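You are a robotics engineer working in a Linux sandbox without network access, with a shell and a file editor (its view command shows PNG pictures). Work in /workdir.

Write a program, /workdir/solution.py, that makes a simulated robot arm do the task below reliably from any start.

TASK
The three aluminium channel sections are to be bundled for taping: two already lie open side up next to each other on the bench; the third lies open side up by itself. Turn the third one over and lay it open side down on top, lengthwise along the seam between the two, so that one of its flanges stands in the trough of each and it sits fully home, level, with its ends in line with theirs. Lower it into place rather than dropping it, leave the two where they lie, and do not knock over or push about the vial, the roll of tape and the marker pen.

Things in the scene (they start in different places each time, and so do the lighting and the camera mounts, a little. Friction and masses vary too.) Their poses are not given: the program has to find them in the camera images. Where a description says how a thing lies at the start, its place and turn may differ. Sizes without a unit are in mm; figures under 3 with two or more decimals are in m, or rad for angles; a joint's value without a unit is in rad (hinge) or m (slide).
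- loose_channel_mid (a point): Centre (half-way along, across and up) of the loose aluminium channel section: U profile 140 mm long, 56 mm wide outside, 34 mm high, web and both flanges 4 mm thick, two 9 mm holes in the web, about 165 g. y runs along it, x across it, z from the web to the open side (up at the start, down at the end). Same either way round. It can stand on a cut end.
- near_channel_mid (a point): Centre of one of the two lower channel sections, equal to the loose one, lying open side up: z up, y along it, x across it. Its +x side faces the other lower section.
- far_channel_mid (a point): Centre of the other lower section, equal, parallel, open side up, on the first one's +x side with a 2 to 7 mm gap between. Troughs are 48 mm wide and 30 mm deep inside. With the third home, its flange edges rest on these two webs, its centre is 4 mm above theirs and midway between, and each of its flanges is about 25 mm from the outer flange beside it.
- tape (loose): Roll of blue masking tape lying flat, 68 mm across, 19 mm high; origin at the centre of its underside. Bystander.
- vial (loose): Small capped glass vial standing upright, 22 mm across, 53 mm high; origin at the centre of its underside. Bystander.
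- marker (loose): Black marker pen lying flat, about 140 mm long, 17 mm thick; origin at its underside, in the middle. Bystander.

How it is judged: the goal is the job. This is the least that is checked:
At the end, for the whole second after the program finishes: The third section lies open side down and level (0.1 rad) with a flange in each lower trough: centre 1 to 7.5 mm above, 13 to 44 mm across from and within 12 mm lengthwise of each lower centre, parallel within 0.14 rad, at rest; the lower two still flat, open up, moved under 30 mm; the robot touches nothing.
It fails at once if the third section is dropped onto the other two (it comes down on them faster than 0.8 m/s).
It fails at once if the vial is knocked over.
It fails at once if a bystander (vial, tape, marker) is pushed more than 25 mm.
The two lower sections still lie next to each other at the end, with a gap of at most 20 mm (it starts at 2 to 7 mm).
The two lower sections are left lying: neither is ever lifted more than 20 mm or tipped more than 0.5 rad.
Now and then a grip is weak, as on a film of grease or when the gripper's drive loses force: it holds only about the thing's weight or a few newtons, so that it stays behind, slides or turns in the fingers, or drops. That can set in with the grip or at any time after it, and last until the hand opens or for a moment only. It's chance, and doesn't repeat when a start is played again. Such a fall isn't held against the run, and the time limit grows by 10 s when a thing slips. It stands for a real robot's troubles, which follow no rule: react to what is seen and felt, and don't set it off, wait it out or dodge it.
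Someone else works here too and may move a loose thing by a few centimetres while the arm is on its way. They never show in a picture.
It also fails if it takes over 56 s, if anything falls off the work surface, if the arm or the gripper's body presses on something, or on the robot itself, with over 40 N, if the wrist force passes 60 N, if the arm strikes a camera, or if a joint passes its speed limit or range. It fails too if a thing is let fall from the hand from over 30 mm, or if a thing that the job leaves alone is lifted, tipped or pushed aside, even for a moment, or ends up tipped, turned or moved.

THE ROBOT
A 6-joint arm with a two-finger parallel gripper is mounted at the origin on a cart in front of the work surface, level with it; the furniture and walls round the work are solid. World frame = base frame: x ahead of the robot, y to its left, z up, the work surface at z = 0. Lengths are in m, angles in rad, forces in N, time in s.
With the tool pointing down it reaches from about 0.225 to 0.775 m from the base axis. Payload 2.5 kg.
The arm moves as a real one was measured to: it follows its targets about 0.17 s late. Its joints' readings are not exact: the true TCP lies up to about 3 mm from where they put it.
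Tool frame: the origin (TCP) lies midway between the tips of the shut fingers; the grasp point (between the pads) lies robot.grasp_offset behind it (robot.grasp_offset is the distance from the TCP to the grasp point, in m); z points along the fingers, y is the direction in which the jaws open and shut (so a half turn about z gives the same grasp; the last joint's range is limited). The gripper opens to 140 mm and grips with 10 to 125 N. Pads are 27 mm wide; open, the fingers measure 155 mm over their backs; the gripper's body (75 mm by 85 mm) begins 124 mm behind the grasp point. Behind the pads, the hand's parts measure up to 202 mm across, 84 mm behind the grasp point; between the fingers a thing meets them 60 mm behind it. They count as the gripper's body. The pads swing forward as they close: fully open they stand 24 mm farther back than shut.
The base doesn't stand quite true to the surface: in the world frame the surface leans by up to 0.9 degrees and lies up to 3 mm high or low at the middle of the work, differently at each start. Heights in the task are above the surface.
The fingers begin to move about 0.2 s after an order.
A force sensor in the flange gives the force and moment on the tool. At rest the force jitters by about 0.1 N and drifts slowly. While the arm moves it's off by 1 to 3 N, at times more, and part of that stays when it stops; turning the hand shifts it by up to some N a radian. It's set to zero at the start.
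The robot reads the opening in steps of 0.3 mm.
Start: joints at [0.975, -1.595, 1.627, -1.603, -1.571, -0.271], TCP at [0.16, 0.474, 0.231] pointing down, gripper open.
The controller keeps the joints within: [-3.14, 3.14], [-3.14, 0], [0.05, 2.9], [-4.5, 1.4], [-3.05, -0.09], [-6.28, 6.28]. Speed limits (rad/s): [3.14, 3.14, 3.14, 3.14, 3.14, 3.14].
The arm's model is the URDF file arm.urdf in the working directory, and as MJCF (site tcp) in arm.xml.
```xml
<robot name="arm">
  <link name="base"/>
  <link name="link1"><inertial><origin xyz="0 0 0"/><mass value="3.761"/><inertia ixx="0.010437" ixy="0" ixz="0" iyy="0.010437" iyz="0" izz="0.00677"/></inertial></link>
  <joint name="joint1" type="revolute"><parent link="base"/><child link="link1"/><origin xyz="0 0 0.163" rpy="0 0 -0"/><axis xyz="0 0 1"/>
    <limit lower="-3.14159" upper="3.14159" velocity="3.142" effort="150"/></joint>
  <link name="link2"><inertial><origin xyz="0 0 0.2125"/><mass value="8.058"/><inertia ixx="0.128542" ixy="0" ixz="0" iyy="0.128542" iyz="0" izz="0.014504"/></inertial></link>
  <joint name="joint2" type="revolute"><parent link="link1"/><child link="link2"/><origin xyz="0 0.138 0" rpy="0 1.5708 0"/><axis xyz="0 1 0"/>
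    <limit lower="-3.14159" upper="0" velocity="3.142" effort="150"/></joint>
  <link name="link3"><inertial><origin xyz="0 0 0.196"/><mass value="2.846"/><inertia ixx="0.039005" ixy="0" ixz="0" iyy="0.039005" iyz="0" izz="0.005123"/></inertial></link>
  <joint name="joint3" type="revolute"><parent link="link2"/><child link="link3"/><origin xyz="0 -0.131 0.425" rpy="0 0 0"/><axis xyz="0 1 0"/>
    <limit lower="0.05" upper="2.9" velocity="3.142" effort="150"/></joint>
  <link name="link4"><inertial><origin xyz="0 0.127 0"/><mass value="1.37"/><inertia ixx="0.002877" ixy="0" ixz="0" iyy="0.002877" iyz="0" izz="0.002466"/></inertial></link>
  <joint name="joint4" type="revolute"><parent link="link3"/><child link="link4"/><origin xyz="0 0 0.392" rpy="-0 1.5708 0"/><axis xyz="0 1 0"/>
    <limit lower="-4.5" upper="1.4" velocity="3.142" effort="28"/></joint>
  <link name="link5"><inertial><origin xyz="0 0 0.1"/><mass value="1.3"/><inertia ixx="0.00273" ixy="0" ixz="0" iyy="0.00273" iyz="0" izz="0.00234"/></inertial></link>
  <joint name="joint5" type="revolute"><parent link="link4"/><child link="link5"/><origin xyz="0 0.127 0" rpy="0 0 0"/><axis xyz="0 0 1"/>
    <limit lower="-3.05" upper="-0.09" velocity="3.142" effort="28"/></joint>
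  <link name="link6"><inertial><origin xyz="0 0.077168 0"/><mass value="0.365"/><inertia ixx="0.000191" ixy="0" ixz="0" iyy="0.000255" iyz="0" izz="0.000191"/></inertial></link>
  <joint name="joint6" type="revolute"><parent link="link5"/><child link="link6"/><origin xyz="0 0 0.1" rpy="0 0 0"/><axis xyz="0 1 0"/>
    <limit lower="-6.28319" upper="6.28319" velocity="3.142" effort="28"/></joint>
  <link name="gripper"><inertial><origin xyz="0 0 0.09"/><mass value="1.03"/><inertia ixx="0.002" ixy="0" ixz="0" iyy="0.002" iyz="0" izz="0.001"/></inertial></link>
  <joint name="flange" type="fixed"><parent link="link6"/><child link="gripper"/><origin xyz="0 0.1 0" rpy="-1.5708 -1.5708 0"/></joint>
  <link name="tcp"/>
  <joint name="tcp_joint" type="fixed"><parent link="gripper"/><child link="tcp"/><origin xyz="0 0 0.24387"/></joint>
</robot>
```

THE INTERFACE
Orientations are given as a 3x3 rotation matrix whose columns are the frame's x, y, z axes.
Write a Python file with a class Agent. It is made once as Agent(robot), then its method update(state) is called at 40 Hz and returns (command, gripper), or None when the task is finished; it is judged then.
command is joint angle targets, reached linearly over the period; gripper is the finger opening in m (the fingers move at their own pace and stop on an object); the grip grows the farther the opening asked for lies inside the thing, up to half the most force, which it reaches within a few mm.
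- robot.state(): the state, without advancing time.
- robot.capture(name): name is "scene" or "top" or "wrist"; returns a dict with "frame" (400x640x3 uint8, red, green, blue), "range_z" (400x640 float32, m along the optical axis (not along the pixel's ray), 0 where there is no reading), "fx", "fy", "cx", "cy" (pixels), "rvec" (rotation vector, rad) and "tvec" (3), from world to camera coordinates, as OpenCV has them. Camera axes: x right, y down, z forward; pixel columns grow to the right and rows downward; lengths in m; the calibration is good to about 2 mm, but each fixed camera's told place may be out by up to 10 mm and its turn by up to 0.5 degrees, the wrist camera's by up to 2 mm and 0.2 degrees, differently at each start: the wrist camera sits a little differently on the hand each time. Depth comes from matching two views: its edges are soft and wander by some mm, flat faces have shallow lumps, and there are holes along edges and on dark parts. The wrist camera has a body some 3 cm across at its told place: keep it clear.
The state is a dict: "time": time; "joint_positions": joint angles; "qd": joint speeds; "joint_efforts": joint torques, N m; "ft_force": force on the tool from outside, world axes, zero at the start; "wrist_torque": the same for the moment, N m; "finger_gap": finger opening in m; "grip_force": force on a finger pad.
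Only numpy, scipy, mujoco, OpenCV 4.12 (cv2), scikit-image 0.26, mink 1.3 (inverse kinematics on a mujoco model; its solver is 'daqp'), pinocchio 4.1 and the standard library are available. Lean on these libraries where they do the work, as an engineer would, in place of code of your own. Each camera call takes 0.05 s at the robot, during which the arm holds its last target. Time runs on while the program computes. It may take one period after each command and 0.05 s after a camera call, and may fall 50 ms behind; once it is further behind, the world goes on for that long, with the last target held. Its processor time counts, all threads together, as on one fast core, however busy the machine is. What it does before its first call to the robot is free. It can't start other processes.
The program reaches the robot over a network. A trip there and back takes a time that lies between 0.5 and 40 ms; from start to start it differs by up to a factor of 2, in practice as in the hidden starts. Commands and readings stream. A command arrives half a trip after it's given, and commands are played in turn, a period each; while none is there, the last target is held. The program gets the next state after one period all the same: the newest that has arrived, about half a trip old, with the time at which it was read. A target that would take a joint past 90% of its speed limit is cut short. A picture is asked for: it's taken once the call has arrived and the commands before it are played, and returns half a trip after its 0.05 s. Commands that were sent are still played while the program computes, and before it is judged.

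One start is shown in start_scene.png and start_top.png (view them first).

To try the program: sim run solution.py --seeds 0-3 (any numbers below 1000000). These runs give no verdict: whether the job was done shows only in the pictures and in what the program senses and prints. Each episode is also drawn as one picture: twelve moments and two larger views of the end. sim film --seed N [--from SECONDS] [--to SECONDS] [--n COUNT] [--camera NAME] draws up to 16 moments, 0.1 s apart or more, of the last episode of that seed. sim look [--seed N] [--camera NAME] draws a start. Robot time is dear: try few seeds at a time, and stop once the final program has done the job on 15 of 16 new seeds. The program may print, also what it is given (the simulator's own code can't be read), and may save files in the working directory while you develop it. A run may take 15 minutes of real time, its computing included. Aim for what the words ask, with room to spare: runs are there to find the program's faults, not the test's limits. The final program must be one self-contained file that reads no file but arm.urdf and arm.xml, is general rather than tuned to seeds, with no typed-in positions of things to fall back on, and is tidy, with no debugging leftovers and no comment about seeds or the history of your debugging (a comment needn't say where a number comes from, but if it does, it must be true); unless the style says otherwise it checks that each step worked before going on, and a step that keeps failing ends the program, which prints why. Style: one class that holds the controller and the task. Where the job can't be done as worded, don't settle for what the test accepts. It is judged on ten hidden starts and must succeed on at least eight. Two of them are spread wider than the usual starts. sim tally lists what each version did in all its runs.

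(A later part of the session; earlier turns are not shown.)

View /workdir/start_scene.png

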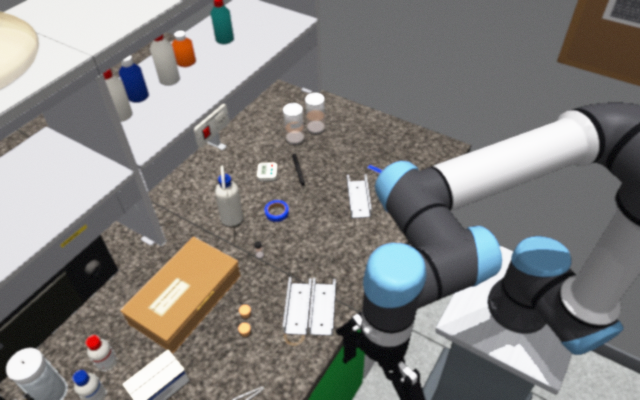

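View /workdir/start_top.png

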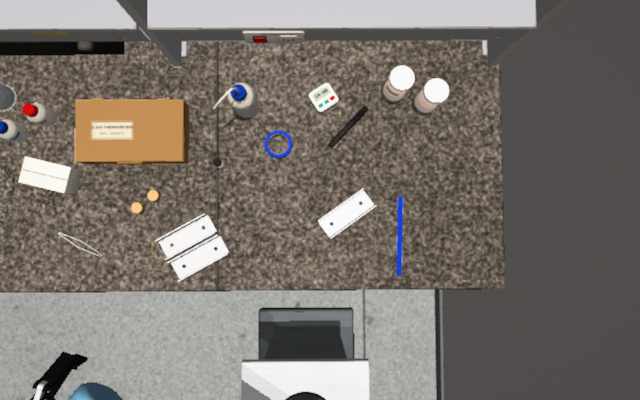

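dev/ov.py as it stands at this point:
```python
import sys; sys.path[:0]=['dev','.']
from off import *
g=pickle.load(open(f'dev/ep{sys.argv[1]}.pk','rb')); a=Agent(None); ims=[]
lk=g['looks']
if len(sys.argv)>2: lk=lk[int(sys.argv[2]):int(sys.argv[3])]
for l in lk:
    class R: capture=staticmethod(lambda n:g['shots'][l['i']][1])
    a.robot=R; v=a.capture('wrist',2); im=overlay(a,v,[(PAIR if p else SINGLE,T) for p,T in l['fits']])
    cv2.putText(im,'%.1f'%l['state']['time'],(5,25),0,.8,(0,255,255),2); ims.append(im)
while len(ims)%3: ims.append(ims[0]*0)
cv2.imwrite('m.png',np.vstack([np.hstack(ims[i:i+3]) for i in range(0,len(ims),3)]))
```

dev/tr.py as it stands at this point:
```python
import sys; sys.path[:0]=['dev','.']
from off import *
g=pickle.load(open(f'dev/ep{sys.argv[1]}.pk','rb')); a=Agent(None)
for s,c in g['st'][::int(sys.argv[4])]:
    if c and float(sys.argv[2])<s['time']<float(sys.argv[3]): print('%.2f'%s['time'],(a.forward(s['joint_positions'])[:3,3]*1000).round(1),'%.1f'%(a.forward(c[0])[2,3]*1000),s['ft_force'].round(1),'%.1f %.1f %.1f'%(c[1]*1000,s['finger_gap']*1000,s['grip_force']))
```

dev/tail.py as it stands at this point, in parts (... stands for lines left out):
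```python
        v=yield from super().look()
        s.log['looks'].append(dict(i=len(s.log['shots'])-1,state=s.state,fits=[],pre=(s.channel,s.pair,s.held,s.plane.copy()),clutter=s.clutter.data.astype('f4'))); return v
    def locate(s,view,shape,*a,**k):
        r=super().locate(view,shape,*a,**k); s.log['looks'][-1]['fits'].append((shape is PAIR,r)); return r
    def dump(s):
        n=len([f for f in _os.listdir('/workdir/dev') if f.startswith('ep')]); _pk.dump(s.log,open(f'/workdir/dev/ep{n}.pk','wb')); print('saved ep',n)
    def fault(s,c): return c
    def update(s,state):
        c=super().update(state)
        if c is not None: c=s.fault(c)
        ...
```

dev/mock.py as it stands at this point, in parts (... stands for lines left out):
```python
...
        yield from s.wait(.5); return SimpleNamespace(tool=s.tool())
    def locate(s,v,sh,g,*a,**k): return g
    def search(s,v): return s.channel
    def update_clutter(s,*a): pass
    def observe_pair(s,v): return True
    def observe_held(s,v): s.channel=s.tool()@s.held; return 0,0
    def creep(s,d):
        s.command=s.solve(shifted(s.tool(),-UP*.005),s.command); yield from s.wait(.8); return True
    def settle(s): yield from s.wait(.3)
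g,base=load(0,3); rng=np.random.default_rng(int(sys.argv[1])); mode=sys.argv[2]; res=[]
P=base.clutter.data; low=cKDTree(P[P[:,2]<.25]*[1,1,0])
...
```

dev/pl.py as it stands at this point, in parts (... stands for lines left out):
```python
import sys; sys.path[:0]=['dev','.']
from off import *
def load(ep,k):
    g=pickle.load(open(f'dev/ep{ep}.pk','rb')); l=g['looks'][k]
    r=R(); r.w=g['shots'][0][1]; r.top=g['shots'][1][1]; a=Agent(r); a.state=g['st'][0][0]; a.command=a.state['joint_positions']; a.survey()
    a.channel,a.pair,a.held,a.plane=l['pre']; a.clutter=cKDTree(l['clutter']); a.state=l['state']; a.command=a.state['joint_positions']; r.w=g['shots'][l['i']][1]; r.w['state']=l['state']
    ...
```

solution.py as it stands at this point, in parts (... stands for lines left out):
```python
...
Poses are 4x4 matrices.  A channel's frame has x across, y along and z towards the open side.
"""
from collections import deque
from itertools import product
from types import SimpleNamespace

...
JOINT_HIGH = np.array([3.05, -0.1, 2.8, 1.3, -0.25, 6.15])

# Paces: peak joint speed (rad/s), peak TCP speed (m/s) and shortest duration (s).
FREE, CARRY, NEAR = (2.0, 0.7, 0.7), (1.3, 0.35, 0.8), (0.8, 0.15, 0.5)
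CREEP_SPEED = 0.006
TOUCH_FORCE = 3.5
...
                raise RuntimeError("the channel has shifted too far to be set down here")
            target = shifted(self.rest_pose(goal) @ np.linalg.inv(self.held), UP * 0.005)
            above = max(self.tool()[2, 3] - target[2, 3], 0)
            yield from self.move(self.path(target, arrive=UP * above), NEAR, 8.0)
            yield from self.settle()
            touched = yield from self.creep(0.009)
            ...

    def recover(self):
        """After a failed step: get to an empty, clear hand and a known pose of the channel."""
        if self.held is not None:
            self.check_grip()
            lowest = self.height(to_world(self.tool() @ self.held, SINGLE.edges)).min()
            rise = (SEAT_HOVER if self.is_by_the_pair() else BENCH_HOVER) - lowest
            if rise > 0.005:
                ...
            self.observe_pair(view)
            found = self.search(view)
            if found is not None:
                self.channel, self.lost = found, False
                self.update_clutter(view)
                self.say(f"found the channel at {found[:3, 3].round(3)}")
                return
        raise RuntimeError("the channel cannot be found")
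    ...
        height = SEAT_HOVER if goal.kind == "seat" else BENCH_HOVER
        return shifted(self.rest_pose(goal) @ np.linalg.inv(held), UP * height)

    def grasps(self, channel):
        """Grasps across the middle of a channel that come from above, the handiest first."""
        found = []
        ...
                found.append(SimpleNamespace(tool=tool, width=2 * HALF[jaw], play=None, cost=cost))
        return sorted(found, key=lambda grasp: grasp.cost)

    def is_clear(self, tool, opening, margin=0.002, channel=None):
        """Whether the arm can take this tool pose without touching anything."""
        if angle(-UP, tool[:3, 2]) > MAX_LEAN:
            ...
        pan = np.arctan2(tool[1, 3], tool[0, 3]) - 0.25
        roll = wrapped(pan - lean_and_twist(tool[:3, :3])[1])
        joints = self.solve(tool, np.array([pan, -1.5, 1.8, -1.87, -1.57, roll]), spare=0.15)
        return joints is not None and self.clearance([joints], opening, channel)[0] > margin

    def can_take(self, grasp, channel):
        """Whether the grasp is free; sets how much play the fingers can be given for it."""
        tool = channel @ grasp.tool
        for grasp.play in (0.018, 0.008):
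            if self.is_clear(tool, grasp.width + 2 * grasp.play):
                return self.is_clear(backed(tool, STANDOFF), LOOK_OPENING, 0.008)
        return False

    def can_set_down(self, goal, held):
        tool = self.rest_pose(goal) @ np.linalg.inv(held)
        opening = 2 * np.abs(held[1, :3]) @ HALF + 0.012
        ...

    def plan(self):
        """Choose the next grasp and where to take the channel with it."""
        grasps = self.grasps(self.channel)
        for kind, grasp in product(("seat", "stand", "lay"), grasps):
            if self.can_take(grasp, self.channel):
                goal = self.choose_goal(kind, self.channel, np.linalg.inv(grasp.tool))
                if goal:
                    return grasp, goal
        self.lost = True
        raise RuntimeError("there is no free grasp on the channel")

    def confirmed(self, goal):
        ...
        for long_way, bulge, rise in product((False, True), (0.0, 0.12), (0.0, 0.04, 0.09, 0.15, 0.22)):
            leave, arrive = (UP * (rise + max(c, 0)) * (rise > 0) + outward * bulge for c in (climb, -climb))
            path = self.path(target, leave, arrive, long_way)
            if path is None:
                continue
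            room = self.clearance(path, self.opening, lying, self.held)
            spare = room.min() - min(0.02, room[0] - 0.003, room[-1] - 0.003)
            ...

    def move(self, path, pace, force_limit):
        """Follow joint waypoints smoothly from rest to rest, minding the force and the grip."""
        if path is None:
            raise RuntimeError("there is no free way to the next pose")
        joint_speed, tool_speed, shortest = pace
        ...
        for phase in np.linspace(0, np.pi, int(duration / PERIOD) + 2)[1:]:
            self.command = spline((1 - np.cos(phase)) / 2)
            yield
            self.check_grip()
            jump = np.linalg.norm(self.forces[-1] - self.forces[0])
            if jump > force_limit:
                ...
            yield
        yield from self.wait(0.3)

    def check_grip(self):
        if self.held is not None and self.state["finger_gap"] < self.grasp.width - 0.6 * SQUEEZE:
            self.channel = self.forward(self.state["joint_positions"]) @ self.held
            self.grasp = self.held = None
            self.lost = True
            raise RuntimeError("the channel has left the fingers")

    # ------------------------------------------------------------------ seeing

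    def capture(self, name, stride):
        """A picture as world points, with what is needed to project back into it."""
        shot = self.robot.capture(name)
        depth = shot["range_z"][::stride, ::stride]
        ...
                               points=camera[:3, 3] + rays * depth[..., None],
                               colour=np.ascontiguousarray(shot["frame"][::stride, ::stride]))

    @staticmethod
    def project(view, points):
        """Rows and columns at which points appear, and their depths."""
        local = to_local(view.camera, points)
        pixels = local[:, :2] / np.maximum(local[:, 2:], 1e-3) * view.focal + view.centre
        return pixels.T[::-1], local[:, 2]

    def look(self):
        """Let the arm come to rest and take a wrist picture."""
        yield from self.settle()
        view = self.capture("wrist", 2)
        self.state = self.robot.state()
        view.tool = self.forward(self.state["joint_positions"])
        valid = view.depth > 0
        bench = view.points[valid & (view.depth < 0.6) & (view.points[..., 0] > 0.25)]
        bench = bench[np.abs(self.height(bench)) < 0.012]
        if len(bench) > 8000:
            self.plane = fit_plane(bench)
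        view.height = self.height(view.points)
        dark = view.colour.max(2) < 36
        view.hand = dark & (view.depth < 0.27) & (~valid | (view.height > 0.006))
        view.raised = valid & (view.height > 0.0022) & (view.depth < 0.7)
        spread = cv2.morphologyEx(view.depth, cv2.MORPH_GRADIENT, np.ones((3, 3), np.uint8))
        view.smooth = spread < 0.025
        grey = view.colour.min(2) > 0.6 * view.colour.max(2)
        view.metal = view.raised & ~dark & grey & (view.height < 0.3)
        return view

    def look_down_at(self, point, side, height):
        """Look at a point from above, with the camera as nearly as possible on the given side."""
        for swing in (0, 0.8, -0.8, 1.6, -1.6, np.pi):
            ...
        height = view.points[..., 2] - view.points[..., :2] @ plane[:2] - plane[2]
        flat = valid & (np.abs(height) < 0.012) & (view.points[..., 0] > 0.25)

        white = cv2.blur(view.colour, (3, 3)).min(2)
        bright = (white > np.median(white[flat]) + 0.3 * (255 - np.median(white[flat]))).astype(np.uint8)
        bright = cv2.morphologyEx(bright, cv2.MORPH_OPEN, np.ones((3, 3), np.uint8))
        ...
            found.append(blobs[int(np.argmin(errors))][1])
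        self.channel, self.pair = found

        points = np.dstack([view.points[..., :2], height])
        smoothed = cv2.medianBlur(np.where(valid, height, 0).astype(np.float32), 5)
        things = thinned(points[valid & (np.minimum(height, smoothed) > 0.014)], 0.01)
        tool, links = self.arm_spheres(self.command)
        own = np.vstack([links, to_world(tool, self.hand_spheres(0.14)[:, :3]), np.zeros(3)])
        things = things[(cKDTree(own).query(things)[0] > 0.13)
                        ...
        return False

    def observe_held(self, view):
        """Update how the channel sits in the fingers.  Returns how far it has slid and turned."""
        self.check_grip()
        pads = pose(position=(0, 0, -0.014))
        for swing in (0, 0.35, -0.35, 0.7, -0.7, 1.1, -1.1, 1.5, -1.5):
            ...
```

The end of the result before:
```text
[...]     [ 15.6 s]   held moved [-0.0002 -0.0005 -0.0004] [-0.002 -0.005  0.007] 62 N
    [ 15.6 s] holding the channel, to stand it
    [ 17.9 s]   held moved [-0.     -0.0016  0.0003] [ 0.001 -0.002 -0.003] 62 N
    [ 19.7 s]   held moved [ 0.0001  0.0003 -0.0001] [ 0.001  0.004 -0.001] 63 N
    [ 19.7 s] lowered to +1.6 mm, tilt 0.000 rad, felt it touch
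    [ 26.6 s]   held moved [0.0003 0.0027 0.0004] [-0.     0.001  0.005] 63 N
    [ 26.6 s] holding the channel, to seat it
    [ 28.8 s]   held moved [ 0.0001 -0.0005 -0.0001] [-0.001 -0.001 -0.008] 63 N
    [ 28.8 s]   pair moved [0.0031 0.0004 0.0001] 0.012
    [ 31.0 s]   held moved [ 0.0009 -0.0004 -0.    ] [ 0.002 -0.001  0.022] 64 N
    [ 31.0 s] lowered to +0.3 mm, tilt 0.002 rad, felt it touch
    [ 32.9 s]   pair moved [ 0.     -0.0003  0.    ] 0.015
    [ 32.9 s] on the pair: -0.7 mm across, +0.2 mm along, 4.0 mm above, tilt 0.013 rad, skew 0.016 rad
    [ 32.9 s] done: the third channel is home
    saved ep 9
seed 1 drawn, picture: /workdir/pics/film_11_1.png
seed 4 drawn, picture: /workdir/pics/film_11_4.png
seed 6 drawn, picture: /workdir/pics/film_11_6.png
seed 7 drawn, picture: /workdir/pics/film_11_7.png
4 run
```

```bash
cd /workdir; sed -e 's/    def settle(s): yield/    def move(s,p,*k):\n        if p is None and not hasattr(s,"dbg"):\n            s.dbg=1; T=s.tg; print("from",s.tool()[:3,3],s.tool()[:3,2],s.command,"to",T[:3,3],T[:3,2],T[:3,0])\n            for lw in(0,1):\n                for r in(0,.09,.22):\n                    q=s.path(T,UP*r,UP*r,lw); print(lw,r,None if q is None else (s.clearance(q,s.opening,s.channel if s.held is None else None,s.held)*1000).round())\n        yield from super().move(p,*k)\n    def travel(s,t,*a,**k):\n        s.tg=t; yield from super().travel(t,*a,**k)\n    def settle(s): yield/' dev/mock.py > dev/mock2.py; OMP_NUM_THREADS=1 python dev/mock2.py 2 any 44 | cut -c1-220
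cat > dev/f.py <<'E'
    def fault(s,c):
        t=s.state['time']
        if not s.fired and s.held is not None and COND:
            s.fired=t; print('INJECT at',round(t,1))
        if s.fired and t<s.fired+.15: return c[0],.064
        return c
E
mk(){ (cat solution.py; python - "$2" <<'E'
import sys
t=open('dev/tail.py').read().replace("    def fault(s,c): return c\n",open('dev/f.py').read().replace('COND',sys.argv[1])).replace('54.5','64')
print(t)
E
) > dev/$1.py; }
declare -f mk > dev/mk.sh
mk fa "abs((s.tool()@s.held)[2,1])>.6 and (s.tool()@s.held)[2,2]>.2"
mk fb "(s.tool()@s.held)[2,2]<-.8"
sim run dev/fa.py --seeds 8 | grep -v "fit \(0.9\|1.0\)"; sim run dev/fb.py --seeds 9 | grep -v "fit \(0.9\|1.0\)"
```

```text
from [0.5617 0.2069 0.0834] [ 0.5735  0.0078 -0.8192] [ 0.1842 -1.4834  2.2722 -2.9636 -1.6683 -6.143 ] to [0.5617 0.2069 0.0834] [ 0.5735  0.0078 -0.8192] [0.8191 0.0112 0.5736]
0 0 [54. 54. 54. 54. 54. 54.]
0 0.09 [54. 70. 70. 70. 70. 54.]
0 0.22 [54. 70. 70. 70. 70. 54.]
1 0 None
1 0.09 None
1 0.22 None
24 False 18.2 1.1 [0.6033 0.2074 0.017 ] [-0.9999 -0.0136  0.    ] [0. 0. 1.] [ 0.6285 -0.1982] [-0.1123  0.9937] ['5.7 step failed: there is no free way to the next pose', '7.2 step failed: there is no free way to the n
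27 False 14.5 0.6 [ 0.5704 -0.2912  0.07  ] [0. 0. 1.] [-0.8298 -0.558   0.    ] [0.4316 0.0449] [-0.2594  0.9658] ['1.7 step failed: there is no free grasp on the channel', '3.5 found the channel at [ 0.57  -0.291  0.07
from [0.4866 0.1968 0.0909] [ 0.6196 -0.5359 -0.5736] [ 0.6584 -1.2968  2.214  -2.7635 -2.503  -5.0509] to [ 0.4541 -0.1899  0.0727] [ 0.1532 -0.5527 -0.8192] [-0.2187  0.7894 -0.5736]
0 0 None
0 0.09 None
0 0.22 None
1 0 [19. 19. 19. 20. 22. 21. 19. 18. 15.  7.  1. -3. -4. -0.  4. 11. 20. 29. 23. 19. 20. 21. 23. 25. 29. 31. 33. 33.]
1 0.09 [19. 19. 19. 20. 22. 24. 26. 24. 15.  7.  1. -3. -4. -0.  4. 11. 20. 29. 34. 40. 46. 49. 49. 49. 49. 47. 40. 33.]
1 0.22 [19. 19. 19. 20. 22. 24. 26. 24. 15.  7.  1. -3. -4. -0.  4. 11. 20. 29. 34. 40. 46. 49. 49. 49. 49. 49. 49. 33.]
43 False 70.0 2.5 [0.4842 0.1989 0.07  ] [-0.  0.  1.] [ 0.7563 -0.6542  0.    ] [ 0.4522 -0.183 ] [-0.267   0.9637] ['8.3 holding the channel, to seat it', '8.3 step failed: there is no free way to the next pose', '9.1 
[ 0.9318 22.7051  0.3634  1.978 ] [ 1.     70.025   2.494   2.0224]
seed 8: ran (35.87 s, 0.84 s of it while the program computed)
  peaks (forces smoothed over 0.04 s; joint_speed as a share of its limit): {'wrist_N': 8.61, 'joint_speed': 0.62}; upsets: ['loose_channel was moved 16 mm at 3.5 s']
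  printed:
    [  7.7 s]   held moved [ 0.0004  0.001  -0.0007] [ 0.002  0.004 -0.   ] 62 N
    [  7.7 s] holding the channel, to stand it
    INJECT at 8.5
    [  9.0 s] step failed: the channel has left the fingers
    [ 12.0 s] found the channel at [0.457 0.095 0.016]
    [ 17.0 s]   held moved [ 0.0005  0.0007 -0.0006] [ 0.    -0.003 -0.004] 62 N
    [ 17.0 s] holding the channel, to stand it
    [ 19.2 s]   held moved [0.0001 0.0014 0.0003] [-0.    -0.006 -0.002] 62 N
    [ 21.0 s]   held moved [ 0.0002  0.0002 -0.    ] [ 0.003 -0.001  0.005] 63 N
    [ 21.0 s] lowered to +2.1 mm, tilt 0.006 rad, felt it touch
    [ 28.1 s]   held moved [ 0.0008 -0.0005  0.0001] [ 0.005 -0.004  0.02 ] 62 N
    [ 28.1 s] holding the channel, to seat it
    [ 30.4 s]   held moved [0.0003 0.0001 0.    ] [0.001 0.003 0.005] 62 N
    [ 30.4 s]   pair moved [-0.0003  0.0022  0.0005] 0.007
    [ 32.6 s]   held moved [-0.0002  0.0002  0.0001] [-0.001 -0.001 -0.006] 63 N
    [ 32.6 s] lowered to +0.4 mm, tilt 0.002 rad, felt it touch
    [ 34.5 s]   pair moved [-0.0002  0.0003 -0.0001] 0.003
    [ 34.5 s] on the pair: -0.2 mm across, -0.1 mm along, 4.3 mm above, tilt 0.012 rad, skew 0.003 rad
    [ 34.5 s] done: the third channel is home
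    saved ep 10
seed 8 drawn, picture: /workdir/pics/film_12_8.png
1 run
seed 9: ran (36.84 s, 2.13 s of it while the program computed)
  peaks (forces smoothed over 0.04 s; joint_speed as a share of its limit): {'wrist_N': 9.92, 'joint_speed': 0.63}; upsets: ['loose_channel was moved 22 mm at 3.4 s']
  printed:
    [  8.6 s]   held moved [-0.001   0.0005 -0.0006] [ 0.001 -0.002  0.006] 62 N
    [  8.6 s] holding the channel, to stand it
    [ 10.9 s]   held moved [-0.0002  0.0016  0.0002] [-0.002  0.001 -0.008] 63 N
    [ 12.7 s]   held moved [0.     0.0003 0.    ] [ 0.002  0.001 -0.002] 63 N
    [ 12.7 s] lowered to +1.9 mm, tilt 0.004 rad, felt it touch
    [ 22.1 s]   held moved [ 0.0018 -0.0015  0.0004] [ 0.002 -0.003  0.001] 63 N
    [ 22.1 s] holding the channel, to seat it
    INJECT at 23.2
    [ 23.6 s] step failed: the channel has left the fingers
    [ 26.7 s]   fit 0.68 n 3815
    [ 26.7 s]   pair moved [0.0029 0.0013 0.0003] 0.043
    [ 26.7 s] found the channel at [0.528 0.18  0.02 ]
    [ 26.7 s] step failed: there is no free grasp on the channel
    [ 28.2 s]   pair moved [-0.0018  0.0022 -0.0007] 0.032
    [ 28.2 s] found the channel at [0.53 0.18 0.02]
    [ 28.2 s] step failed: there is no free grasp on the channel
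    [ 29.5 s]   pair moved [ 0.0003  0.0008 -0.    ] 0.003
    [ 29.5 s] found the channel at [0.53  0.179 0.02 ]
    [ 29.5 s] step failed: there is no free grasp on the channel
    [ 30.9 s]   pair moved [-0.0001  0.0005  0.    ] 0.001
    [ 30.9 s] found the channel at [0.528 0.181 0.02 ]
    [ 30.9 s] step failed: there is no free grasp on the channel
    [ 32.2 s]   pair moved [ 0.0003 -0.001   0.0001] 0.002
    [ 32.2 s] found the channel at [0.53  0.178 0.02 ]
    [ 32.2 s] step failed: there is no free grasp on the channel
    [ 33.6 s]   pair moved [ 0.0001  0.0003 -0.    ] 0.004
    [ 33.6 s] found the channel at [0.529 0.179 0.02 ]
    [ 33.6 s] step failed: there is no free grasp on the channel
    [ 35.0 s]   pair moved [-0.0003 -0.     -0.0001] 0.004
    [ 35.0 s] found the channel at [0.531 0.182 0.02 ]
    [ 35.0 s] step failed: there is no free grasp on the channel
    [ 35.5 s] giving up: the channel is not home after too many tries
    saved ep 11
seed 9 drawn, picture: /workdir/pics/film_13_9.png
1 run
```

```bash
cd /workdir; python dev/ov.py 11 3 15; python dev/tr.py 11 13 19 12
```

View /workdir/m.png

```text
13.15 [487.2 -12.1  62.7] 62.7 [-9.4  1.  -0.7] 90.1 70.4 0.0
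13.45 [487.2 -12.1  62.7] 62.7 [-9.3  1.  -0.8] 92.0 91.8 0.0
13.75 [486.6 -13.6  63.9] 73.2 [-8.9  1.3 -1.9] 92.0 92.1 0.0
14.05 [479.7 -34.5  79.5] 97.8 [-8.7  2.1 -1.4] 92.0 92.1 0.0
14.35 [469.5 -65.1 102.4] 112.0 [-9.1  1.4 -1.4] 92.0 92.1 0.0
14.65 [465.3 -76.8 113. ] 119.9 [-9.1  0.9 -1.2] 125.0 94.2 0.0
14.95 [465.8 -75.1 121.1] 126.6 [-8.7  1.2 -1.3] 125.0 125.1 0.0
15.25 [467.6 -69.5 127.9] 132.5 [-8.9  1.6 -0.9] 125.0 125.1 0.0
15.55 [470.3 -60.8 133.4] 137.3 [-8.2  2.5 -0.3] 125.0 125.1 0.0
15.85 [473.8 -49.5 137.6] 140.7 [-7.6  4.   1.3] 125.0 125.1 0.0
16.15 [478.  -36.2 140.5] 142.7 [-6.2  4.5  0.2] 125.0 125.1 0.0
16.45 [482.8 -21.6 142. ] 143.2 [-4.1  6.8 -0.5] 125.0 125.1 0.0
16.75 [487.9  -6.3 142.1] 141.9 [-3.1  4.9 -1.8] 125.0 125.1 0.0
17.05 [493.    8.8 140.7] 139.0 [-2.1  4.  -2.5] 125.0 125.1 0.0
17.35 [497.7  22.4 137.7] 134.7 [-0.6  1.7 -2.2] 125.0 125.1 0.0
17.65 [501.6  33.7 133.1] 129.0 [-0.2  1.  -1.7] 125.0 125.1 0.0
17.95 [504.5  42.1 127.4] 122.1 [ 0.5  1.2 -1.3] 125.0 125.1 0.0
18.25 [506.3  47.  120.6] 113.9 [ 0.1  0.4 -0.9] 125.0 125.1 0.0
18.55 [506.8  48.6 113.9] 113.4 [ 0.3  0.7 -1.3] 125.0 125.1 0.0
```

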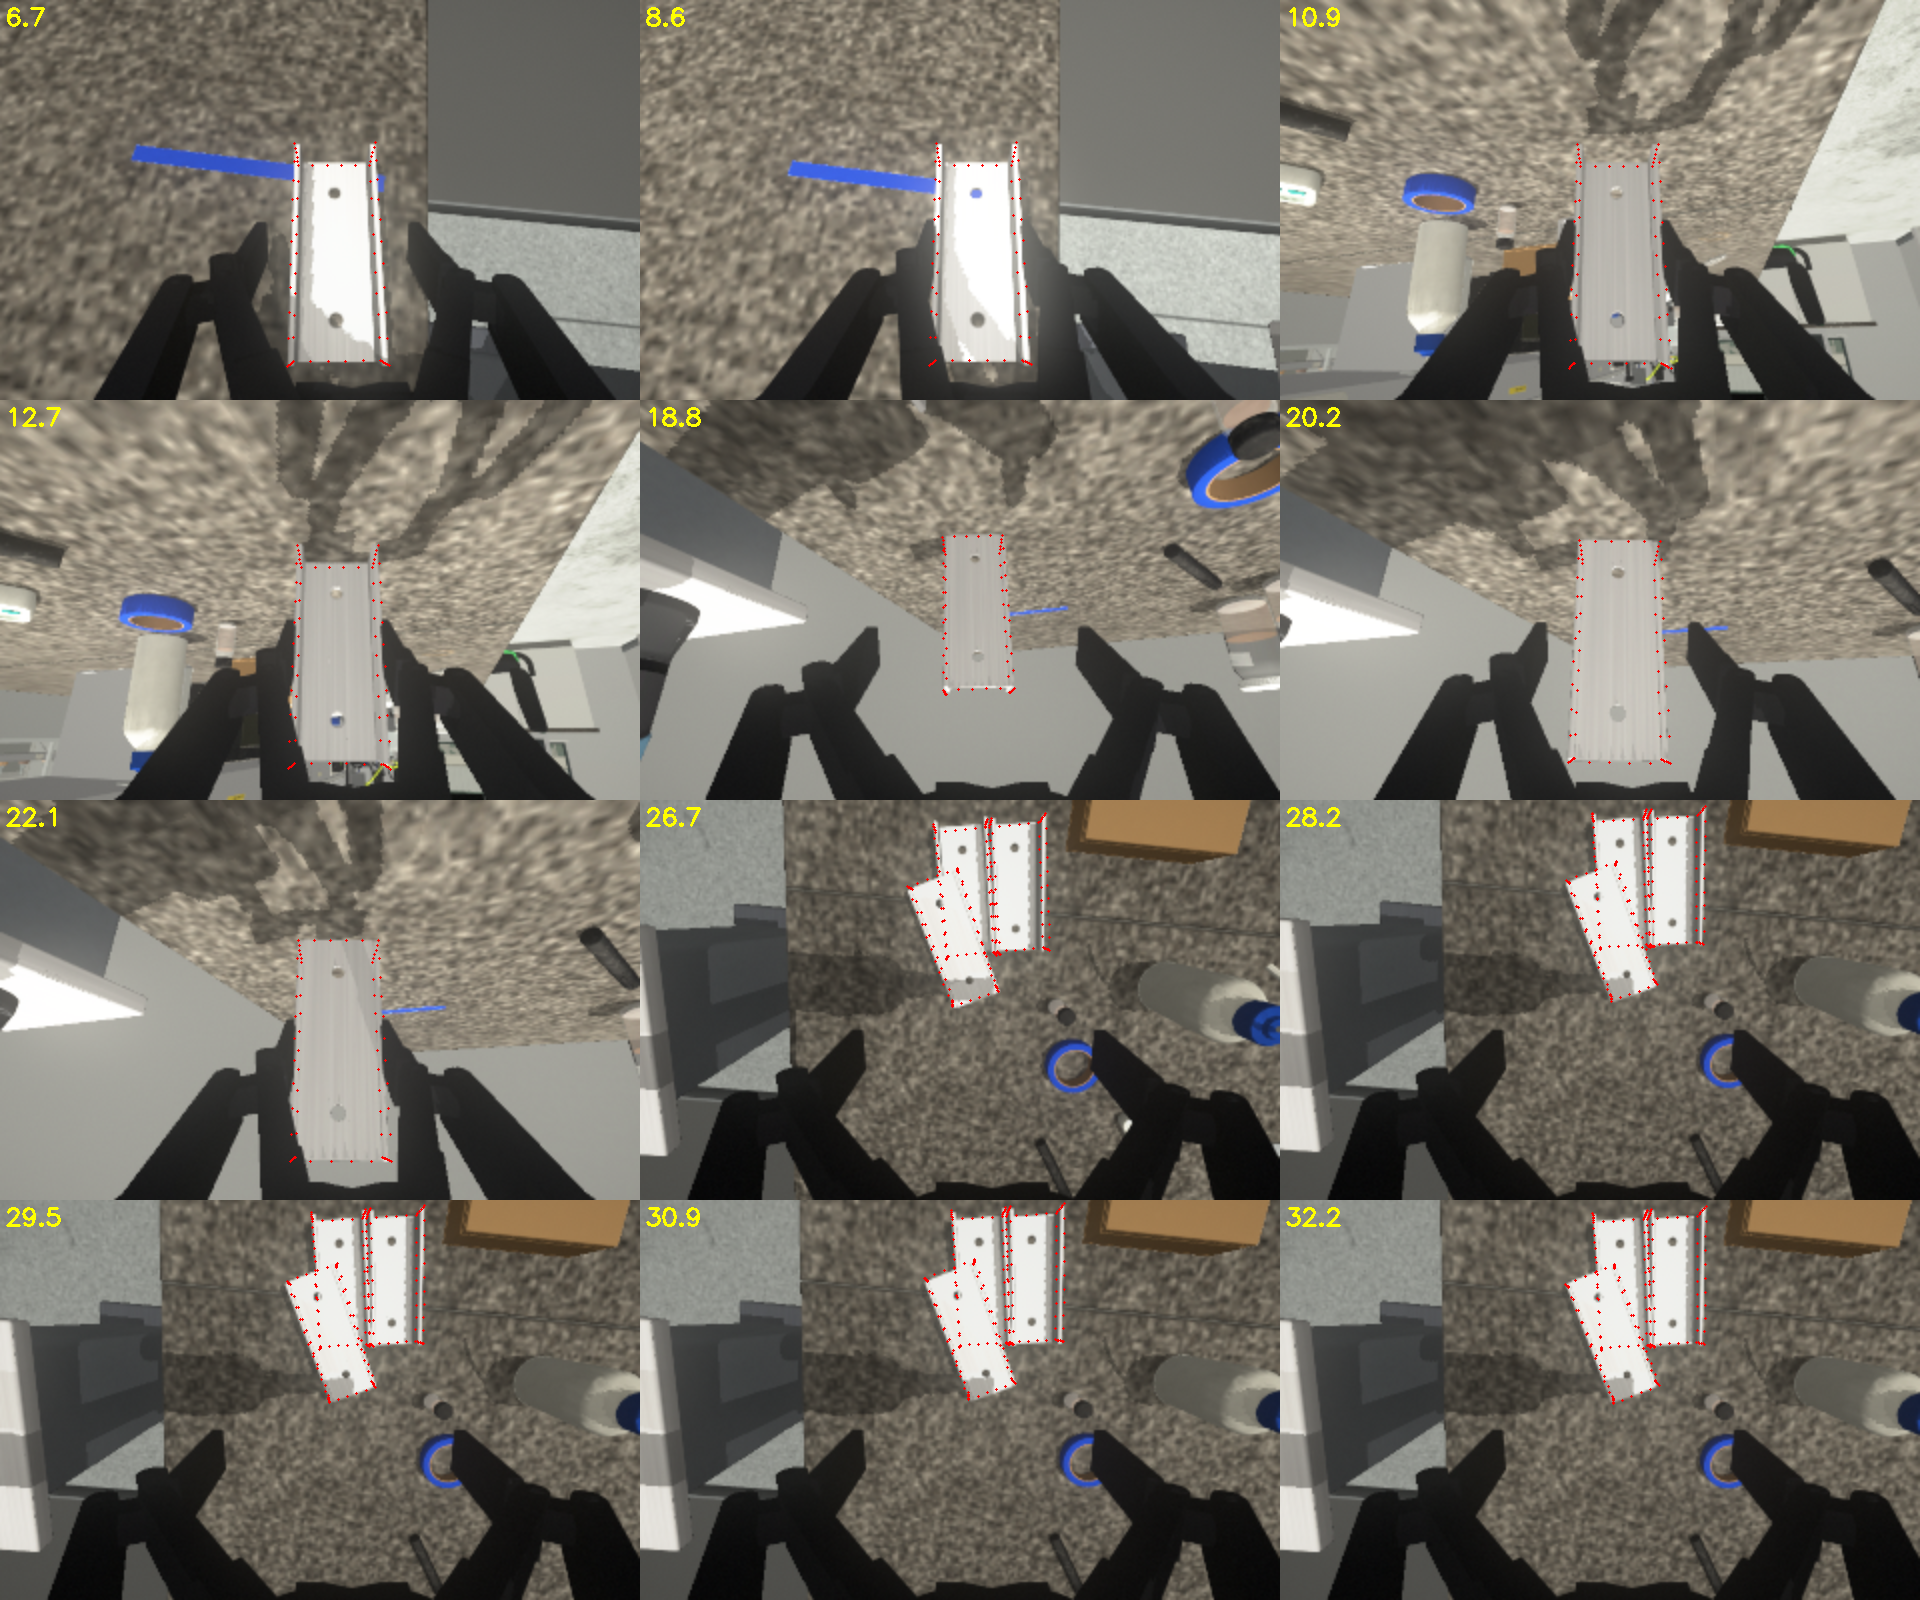

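```bash
cd /workdir; python - <<'E'
exec(open('dev/ed.py').read())
rep("from itertools import product","from itertools import islice, product")
between("    def grasps(self","    def is_clear",'''    def grasps(self, channel, offsets=(0,), shallows=(0,)):
        """Grasps across a channel that come from above, the handiest first.

        They lie at the given offsets from its middle and stop short of the full depth by shallows.
        """
        # The jaws close on the flanges, or on web and flange edge if the channel lies on its side.
        jaw, face = (2, 0) if abs(channel[2, 0]) > 0.75 else (0, 2)
        along, hand, found = np.eye(3)[1], self.tool(), []
        for side, tilt, flip, offset, shallow in product((1, -1), GRASP_ANGLES, (1, -1), offsets, shallows):
            outward, closing = side * np.eye(3)[face], flip * np.eye(3)[jaw]
            axis = np.sin(tilt) * along - np.cos(tilt) * outward
            if angle(-UP, channel[:3, :3] @ axis) > MAX_LEAN:
                continue
            reach = (2 * HALF[face] - TIP_MARGIN - shallow - PAD_HALF_WIDTH * abs(np.sin(tilt))) / 2
            tool = pose(np.column_stack([np.cross(closing, axis), closing, axis]),
                        outward * (HALF[face] - reach) + along * offset + axis * reach / np.cos(tilt))
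            world = channel @ tool
            camera_below = world[2, 0] < -0.2
            cost = (0.2 * difference(world, hand)[1] + 0.8 * camera_below + 2 * abs(tilt)
                    + 80 * abs(offset) + 200 * shallow)
            found.append(SimpleNamespace(tool=tool, width=2 * HALF[jaw], play=None, cost=cost))
        return sorted(found, key=lambda grasp: grasp.cost)

''')
between("        for grasp.play in","    def can_set_down",'''        for play in (0.018, 0.008, 0.005):
            if all(self.is_clear(backed(tool, back), grasp.width + 2 * play) for back in (0, 0.025)):
                grasp.play = play
                return self.is_clear(backed(tool, STANDOFF), LOOK_OPENING, 0.008)
        return False

''')
between("        grasps = self.grasps(self.channel)\n","        self.lost = True\n        raise RuntimeError(\"there is no free grasp",'''        grasps = self.grasps(self.channel, (0, 0.025, -0.025, 0.05, -0.05), (0, 0.01))
        grasps = list(islice((grasp for grasp in grasps if self.can_take(grasp, self.channel)), 10))
        for kind, grasp in product(("seat", "stand", "lay"), grasps):
            goal = self.choose_goal(kind, self.channel, np.linalg.inv(grasp.tool))
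            if goal:
                return grasp, goal
''')
rep("def is_clear(self, tool, opening, margin=0.002, channel=None):","def is_clear(self, tool, opening, margin=0.002):")
rep("self.clearance([joints], opening, channel)[0] > margin","self.clearance([joints], opening)[0] > margin")
rep("            if path is None:\n                continue","            # An empty hand leaves the last joint room for the turns that it will make when loaded.\n            if path is None or (self.held is None and abs(path[-1, 5]) > 4.3):\n                continue")
rep("FREE, CARRY, NEAR = (2.0, 0.7, 0.7), (1.3, 0.35, 0.8), (0.8, 0.15, 0.5)","FREE, CARRY, NEAR, LOWER = (2.3, 0.7, 0.7), (1.3, 0.35, 0.8), (0.8, 0.15, 0.5), (0.8, 0.08, 0.5)")
rep("arrive=UP * above), NEAR, 8.0)","arrive=UP * above), LOWER, 8.0)")
s=s.replace("            yield\n            self.check_grip()","            yield\n            yield from self.check_grip()")
rep("        if self.held is not None:\n            self.check_grip()\n","        if self.held is not None:\n")
between("    def check_grip","    # ------------------------------------------------------------------ seeing",'''    def check_grip(self):
        """If the fingers have shut on nothing, open them and stop before they come down on the channel."""
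        if self.held is not None and self.state["finger_gap"] < self.grasp.width - 0.6 * SQUEEZE:
            self.channel = self.forward(self.state["joint_positions"]) @ self.held
            self.opening = self.grasp.width + 0.016
            self.grasp = self.held = None
            self.lost = True
            yield from self.draw_back()
            raise RuntimeError("the channel has left the fingers")

''')
rep('''Returns how far it has slid and turned."""
        self.check_grip()
''','''Returns how far it has slid and turned."""
''')
rep('''        view.tool = self.forward(self.state["joint_positions"])
''','''        yield from self.check_grip()
        view.tool = self.forward(self.state["joint_positions"])
''')
rep('''        view.hand = dark & (view.depth < 0.27) & (~valid | (view.height > 0.006))
''','''        # The hand is black, but glare can brighten it, so it is told by its place as well.
        x, y, z = to_local(view.tool, view.points).transpose(2, 0, 1)
        fingers = (np.abs(x) < 0.022) & (np.abs(y) > self.state["finger_gap"] / 2 + 0.004) & (z < -0.005)
        view.hand = (view.depth < 0.27) & np.where(
            valid, (dark | fingers | (np.abs(x) < 0.045) & (z < -0.09)) & (view.height > 0.006), dark)
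''')
rep("view.metal = view.raised & ~dark & grey","view.metal = view.raised & ~dark & ~view.hand & grey")
rep('''                self.channel, self.lost = found, False
''','''                self.channel, self.lost = found, False
                self.observe_pair(view)
''')
between("        white = cv2.blur(","        points = np.dstack([view.points[..., :2], height])",'''        smoothed = cv2.medianBlur(np.where(valid, height, 0).astype(np.float32), 5)
        self.channel, self.pair = self.spot_channels(view, plane, flat, valid & (smoothed > 0.045))

''')
rep('''height])
        smoothed = cv2.medianBlur(np.where(valid, height, 0).astype(np.float32), 5)
''','''height])
''')
rep("    def update_clutter",'''    @staticmethod
    def spot_channels(view, plane, flat, tall):
        """Rough poses of the loose channel and the pair: low, pale patches of the right sizes."""
        colour = cv2.blur(view.colour, (3, 3))
        white = colour.min(2) * (colour.min(2) > 0.7 * colour.max(2)) * ~tall
        bench = np.median(colour.min(2)[flat])
        eye, low = view.camera[:3, 3], np.abs(view.points[..., 2]) < 0.05
        for share, bridge in product((0.3, 0.18, 0.5), (6, 4)):
            bright = (white > bench + share * (255 - bench)).astype(np.uint8)
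            bright = cv2.morphologyEx(bright, cv2.MORPH_OPEN, np.ones((3, 3), np.uint8))
            labels, _ = ndimage.label(cv2.morphologyEx(bright, cv2.MORPH_CLOSE, np.ones((bridge, bridge), np.uint8)))
            blobs = []
            for label, window in enumerate(ndimage.find_objects(labels), 1):
                blob = labels[window] == label
                if blob.sum() < 400 or low[window][blob].mean() < 0.8:
                    continue
                rays = view.rays[window][blob]
                level = np.median(view.points[window][blob], axis=0)[:2] @ plane[:2] + plane[2] + HALF[2]
                outline = eye[:2] + rays[:, :2] * (level - eye[2]) / rays[:, 2:]
                xy, sizes, degrees = cv2.minAreaRect(outline.astype(np.float32))
                yaw = np.radians(degrees) + (sizes[0] > sizes[1]) * np.pi / 2
                blobs.append((np.sort(sizes), pose(turn(UP * yaw), np.r_[xy, HALF[2]])))
            errors = np.array([[np.abs(sizes - 2 * shape.extent[:2]).max() for sizes, _ in blobs]
                               for shape in (SINGLE, PAIR)])
            if blobs and errors.min(1).max() < 0.02:
                return [blobs[i][1] for i in errors.argmin(1)]
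        raise RuntimeError("the top camera does not show the three channels")

    def update_clutter''')
import re
s=re.sub(r'\n +self\.say\(f"  [^\n]*','',s)
save()
t=open('dev/tail.py').read()
t=t.replace("    def dump(s):",'''    def fit(s,v,sh,fr,mask,free=range(6),count=500):
        r=super().fit(v,sh,fr,mask,free,count); s.score=r[1]; return r
    def observe_held(s,v):
        r=super().observe_held(v)
        if r[0]>.003 or r[1]>.03 or s.score<.93 or s.state['grip_force']<50: s.say(f"  held moved {r[0]:.4f} {r[1]:.3f} score {s.score:.2f} {s.state['grip_force']:.0f} N")
        return r
    def dump(s):''').replace("append((shape is PAIR,r)); return r","append((shape is PAIR,r))\n        if s.score<.9: s.say(f'  score {s.score:.2f} pair={shape is PAIR}')\n        return r")
open('dev/tail.py','w').write(t)
E
cat > dev/d.py <<'E'
import sys,glob; sys.path[:0]=['dev','.']
from pl import *
for ep in range(len(glob.glob('dev/ep*.pk'))):
    g=pickle.load(open(f'dev/ep{ep}.pk','rb')); r=R(); r.w=g['shots'][0][1]; r.top=g['shots'][1][1]; a=Agent(r); a.state=g['st'][0][0]; a.command=a.state['joint_positions']; t=time.process_time(); a.survey(); t=time.process_time()-t
    print(ep,round(t,2),a.channel[:2,3]-g['looks'][1]['fits'][-1][1][:2,3],a.pair[:2,3]-g['looks'][0]['fits'][0][1][:2,3],len(a.spots),a.clutter.n)
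g,a=load(11,11); v=drain(a.look()); a.observe(v); t=time.process_time(); gr,go=a.plan(); print(gr,go,time.process_time()-t)
E
export OMP_NUM_THREADS=1; python dev/mock.py 3 up 60 > a.txt & python dev/mock.py 4 any 80 > b.txt & python dev/mock.py 2 any 80 >c.txt & python dev/d.py; wait; cat a.txt b.txt c.txt | cut -c1-330; python dev/tr.py 9 6.3 7.9 2
```

```text
0 0.2 [ 0.0027 -0.0013] [0.0049 0.0013] 135 20567
1 0.1 [-0.0082  0.0145] [-0.0082  0.0098] 135 17785
2 0.1 [ 0.014  -0.0288] [-0.0027 -0.0092] 134 19642
3 0.1 [-0.0111  0.0084] [0.0072 0.002 ] 135 20546
4 0.09 [0.0005 0.0031] [-0.0013 -0.001 ] 134 21030
5 0.08 [-0.0096 -0.    ] [-0.0072  0.0012] 144 21069
6 0.07 [-0.002  -0.0075] [ 0.0013 -0.0052] 134 19835
7 0.13 [-0.0086  0.0145] [-0.0086  0.0102] 135 17785
8 0.11 [-0.01 -0.  ] [-0.0069  0.0011] 144 21069
9 0.13 [0.0037 0.0016] [ 0.0005 -0.0038] 135 18679
10 0.11 [-0.0116 -0.0215] [-0.0006 -0.0043] 135 21394
11 0.08 [0.0294 0.019 ] [0.0122 0.0034] 135 19764
namespace(tool=array([[ 0.   , -1.   ,  0.   ,  0.   ],
       [ 1.   , -0.   ,  0.   ,  0.025],
       [ 0.   , -0.   ,  1.   ,  0.011],
       [ 0.   ,  0.   ,  0.   ,  1.   ]]), width=np.float64(0.056), play=0.005, cost=np.float64(2.07594568426399)) namespace(kind='seat', rotation=array([[-1.,  0.,  0.],
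       [ 0.,  1.,  0.],
       [ 0.,  0., -1.]])) 0.1258332150000001
[ 1.     26.1587  0.3968  2.2878] [ 1.     27.65    0.8366  2.3287]
1 False 5.7 1.2 [ 0.443  -0.2696  0.017 ] [-0.4958 -0.8684  0.    ] [-0.  0. -1.] [0.512  0.2259] [0.5876 0.8092] ['3.0 step failed: there is no free way to the next pose', '3.3 step failed: there is no free way to the next pose', '3.6 step failed: there is no free way to the next pose', '3.9 step failed: there is no free way to
77 False 5.5 1.2 [ 0.5425 -0.2814  0.017 ] [-0.8361 -0.5486  0.    ] [-0.  0. -1.] [0.5097 0.1544] [-0.4364  0.8998] ['2.8 step failed: there is no free way to the next pose', '3.1 step failed: there is no free way to the next pose', '3.4 step failed: there is no free way to the next pose', '3.7 step failed: there is no free way
[ 0.975  21.4025  0.3826  2.2644] [ 1.     29.95    1.1955  2.3267]
24 True 30.6 0.4 [0.6033 0.2074 0.017 ] [-0.9999 -0.0136  0.    ] [0. 0. 1.] [ 0.6285 -0.1982] [-0.1123  0.9937] ['9.4 holding the channel, to stand it', '14.6 lowered to -0.0 mm, tilt 0.000 rad, felt it touch', '21.6 holding the channel, to seat it', '28.6 lowered to -0.0 mm, tilt 0.000 rad, felt it touch', '30.6 done: the thir
27 False 14.5 3.0 [ 0.5704 -0.2912  0.07  ] [0. 0. 1.] [-0.8298 -0.558   0.    ] [0.4316 0.0449] [-0.2594  0.9658] ['1.7 step failed: there is no free grasp on the channel', '3.5 found the channel at [ 0.57  -0.291  0.07 ]', '3.5 step failed: there is no free grasp on the channel', '5.0 found the channel at [ 0.57  -0.291  0.07 
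49 False 5.7 0.9 [ 0.4917 -0.1474  0.017 ] [0.6453 0.7639 0.    ] [ 0. -0. -1.] [0.5046 0.1117] [-0.0356  0.9994] ['3.0 step failed: there is no free way to the next pose', '3.3 step failed: there is no free way to the next pose', '3.6 step failed: there is no free way to the next pose', '3.9 step failed: there is no free way to
53 False 5.5 0.9 [ 0.4775 -0.0186  0.017 ] [-0.6372 -0.7707  0.    ] [-0.  0. -1.] [0.4309 0.2901] [0.4668 0.8844] ['2.8 step failed: there is no free way to the next pose', '3.1 step failed: there is no free way to the next pose', '3.4 step failed: there is no free way to the next pose', '3.7 step failed: there is no free way t
64 False 5.9 1.5 [ 0.5725 -0.3169  0.017 ] [-0.3859 -0.9225  0.    ] [0. 0. 1.] [0.4396 0.1537] [0.0519 0.9987] ['3.2 step failed: there is no free way to the next pose', '3.5 step failed: there is no free way to the next pose', '3.8 step failed: there is no free way to the next pose', '4.1 step failed: there is no free way to t
[ 0.95   21.0831  0.4159  2.2421] [ 1.     30.625   2.9858  2.3259]
6.32 [ 480.2 -150.6   13.2] 13.2 [-6.3 -1.3  1.2] 44.0 58.8 0.0
6.37 [ 480.2 -150.7   13.2] 13.2 [-7.9 -1.6 10.2] 44.0 55.1 17.7
6.42 [ 480.4 -150.8   13.5] 13.2 [-7.  -2.5  7.1] 44.0 53.7 62.1
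6.47 [ 480.4 -150.8   13.6] 13.2 [-6.7 -1.1  6.1] 44.0 53.7 62.0
6.52 [ 480.4 -150.8   13.6] 13.2 [-6.6 -1.   6. ] 44.0 53.7 62.0
6.57 [ 480.4 -150.8   13.6] 13.3 [-6.7 -0.9  5.5] 44.0 53.7 62.5
6.62 [ 480.4 -150.8   13.6] 14.2 [-6.8 -1.   5.8] 44.0 53.7 62.5
6.67 [ 480.3 -150.7   13.3] 15.9 [-5.7 -1.4  1.6] 44.0 55.4 13.8
6.72 [ 480.2 -150.6   13.3] 18.3 [-5.6 -1.4  0.7] 44.0 55.8 9.5
6.77 [ 480.1 -150.6   13.6] 21.2 [-6.  -1.6  0.3] 44.0 55.8 9.0
6.82 [ 480.1 -150.6   14.3] 24.6 [-5.6 -1.9  0.5] 44.0 55.8 8.8
6.87 [ 480.1 -150.6   15.7] 28.1 [-6.1 -1.6  0.4] 44.0 55.8 8.5
6.92 [ 480.1 -150.6   17.6] 31.5 [-6.2 -2.1  0.2] 44.0 55.8 8.0
6.97 [ 480.1 -150.6   20.1] 34.7 [-7.1 -2.2  0.8] 44.0 55.8 7.5
7.02 [ 480.1 -150.6   22.9] 37.4 [-6.9 -1.7  0.5] 44.0 55.8 6.9
7.07 [ 480.1 -150.6   26.1] 39.5 [-7.1 -2.1  0.4] 44.0 55.8 6.3
7.12 [ 480.1 -150.6   29.2] 40.8 [-6.4 -2.1  0.8] 44.0 55.4 7.3
7.17 [ 480.2 -150.6   32.2] 41.2 [-6.7 -1.6  0.5] 44.0 55.4 8.6
7.22 [ 480.2 -150.6   34.9] 41.2 [-6.5 -1.2  1. ] 44.0 55.1 8.8
7.27 [ 480.2 -150.6   37.1] 41.2 [-6.3 -1.7  1. ] 44.0 54.4 8.9
7.32 [ 480.3 -150.6   38.7] 41.2 [-5.7 -1.2  0.9] 44.0 52.4 8.8
7.37 [ 480.4 -150.7   40. ] 41.2 [-6.6 -1.3  1.2] 44.0 44.2 0.0
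7.42 [ 480.3 -150.7   40.5] 41.2 [-6.7 -1.4  1.4] 44.0 43.9 0.0
7.47 [ 480.2 -150.6   40.8] 41.2 [-6.1 -1.4  1.3] 44.0 43.9 0.0
7.62 [ 480.2 -150.6   41.1] 41.2 [-6.4 -1.4  1.3] 44.0 43.9 0.0
7.67 [ 480.2 -150.6   41.1] 41.2 [-6.2 -1.4  1.6] 44.0 43.9 0.0
7.72 [ 480.2 -150.6   41.2] 41.2 [-6.2 -1.3  1.4] 44.0 43.9 0.0
7.77 [ 480.2 -150.6   41.2] 41.2 [-6.3 -1.4  1.6] 44.0 43.9 0.0
7.82 [ 480.2 -150.6   41.2] 41.2 [-6.2 -1.   1.5] 44.0 43.9 0.0
7.87 [ 480.2 -150.6   41.2] 41.2 [-6.3 -1.4  1.5] 44.0 43.9 0.0
```

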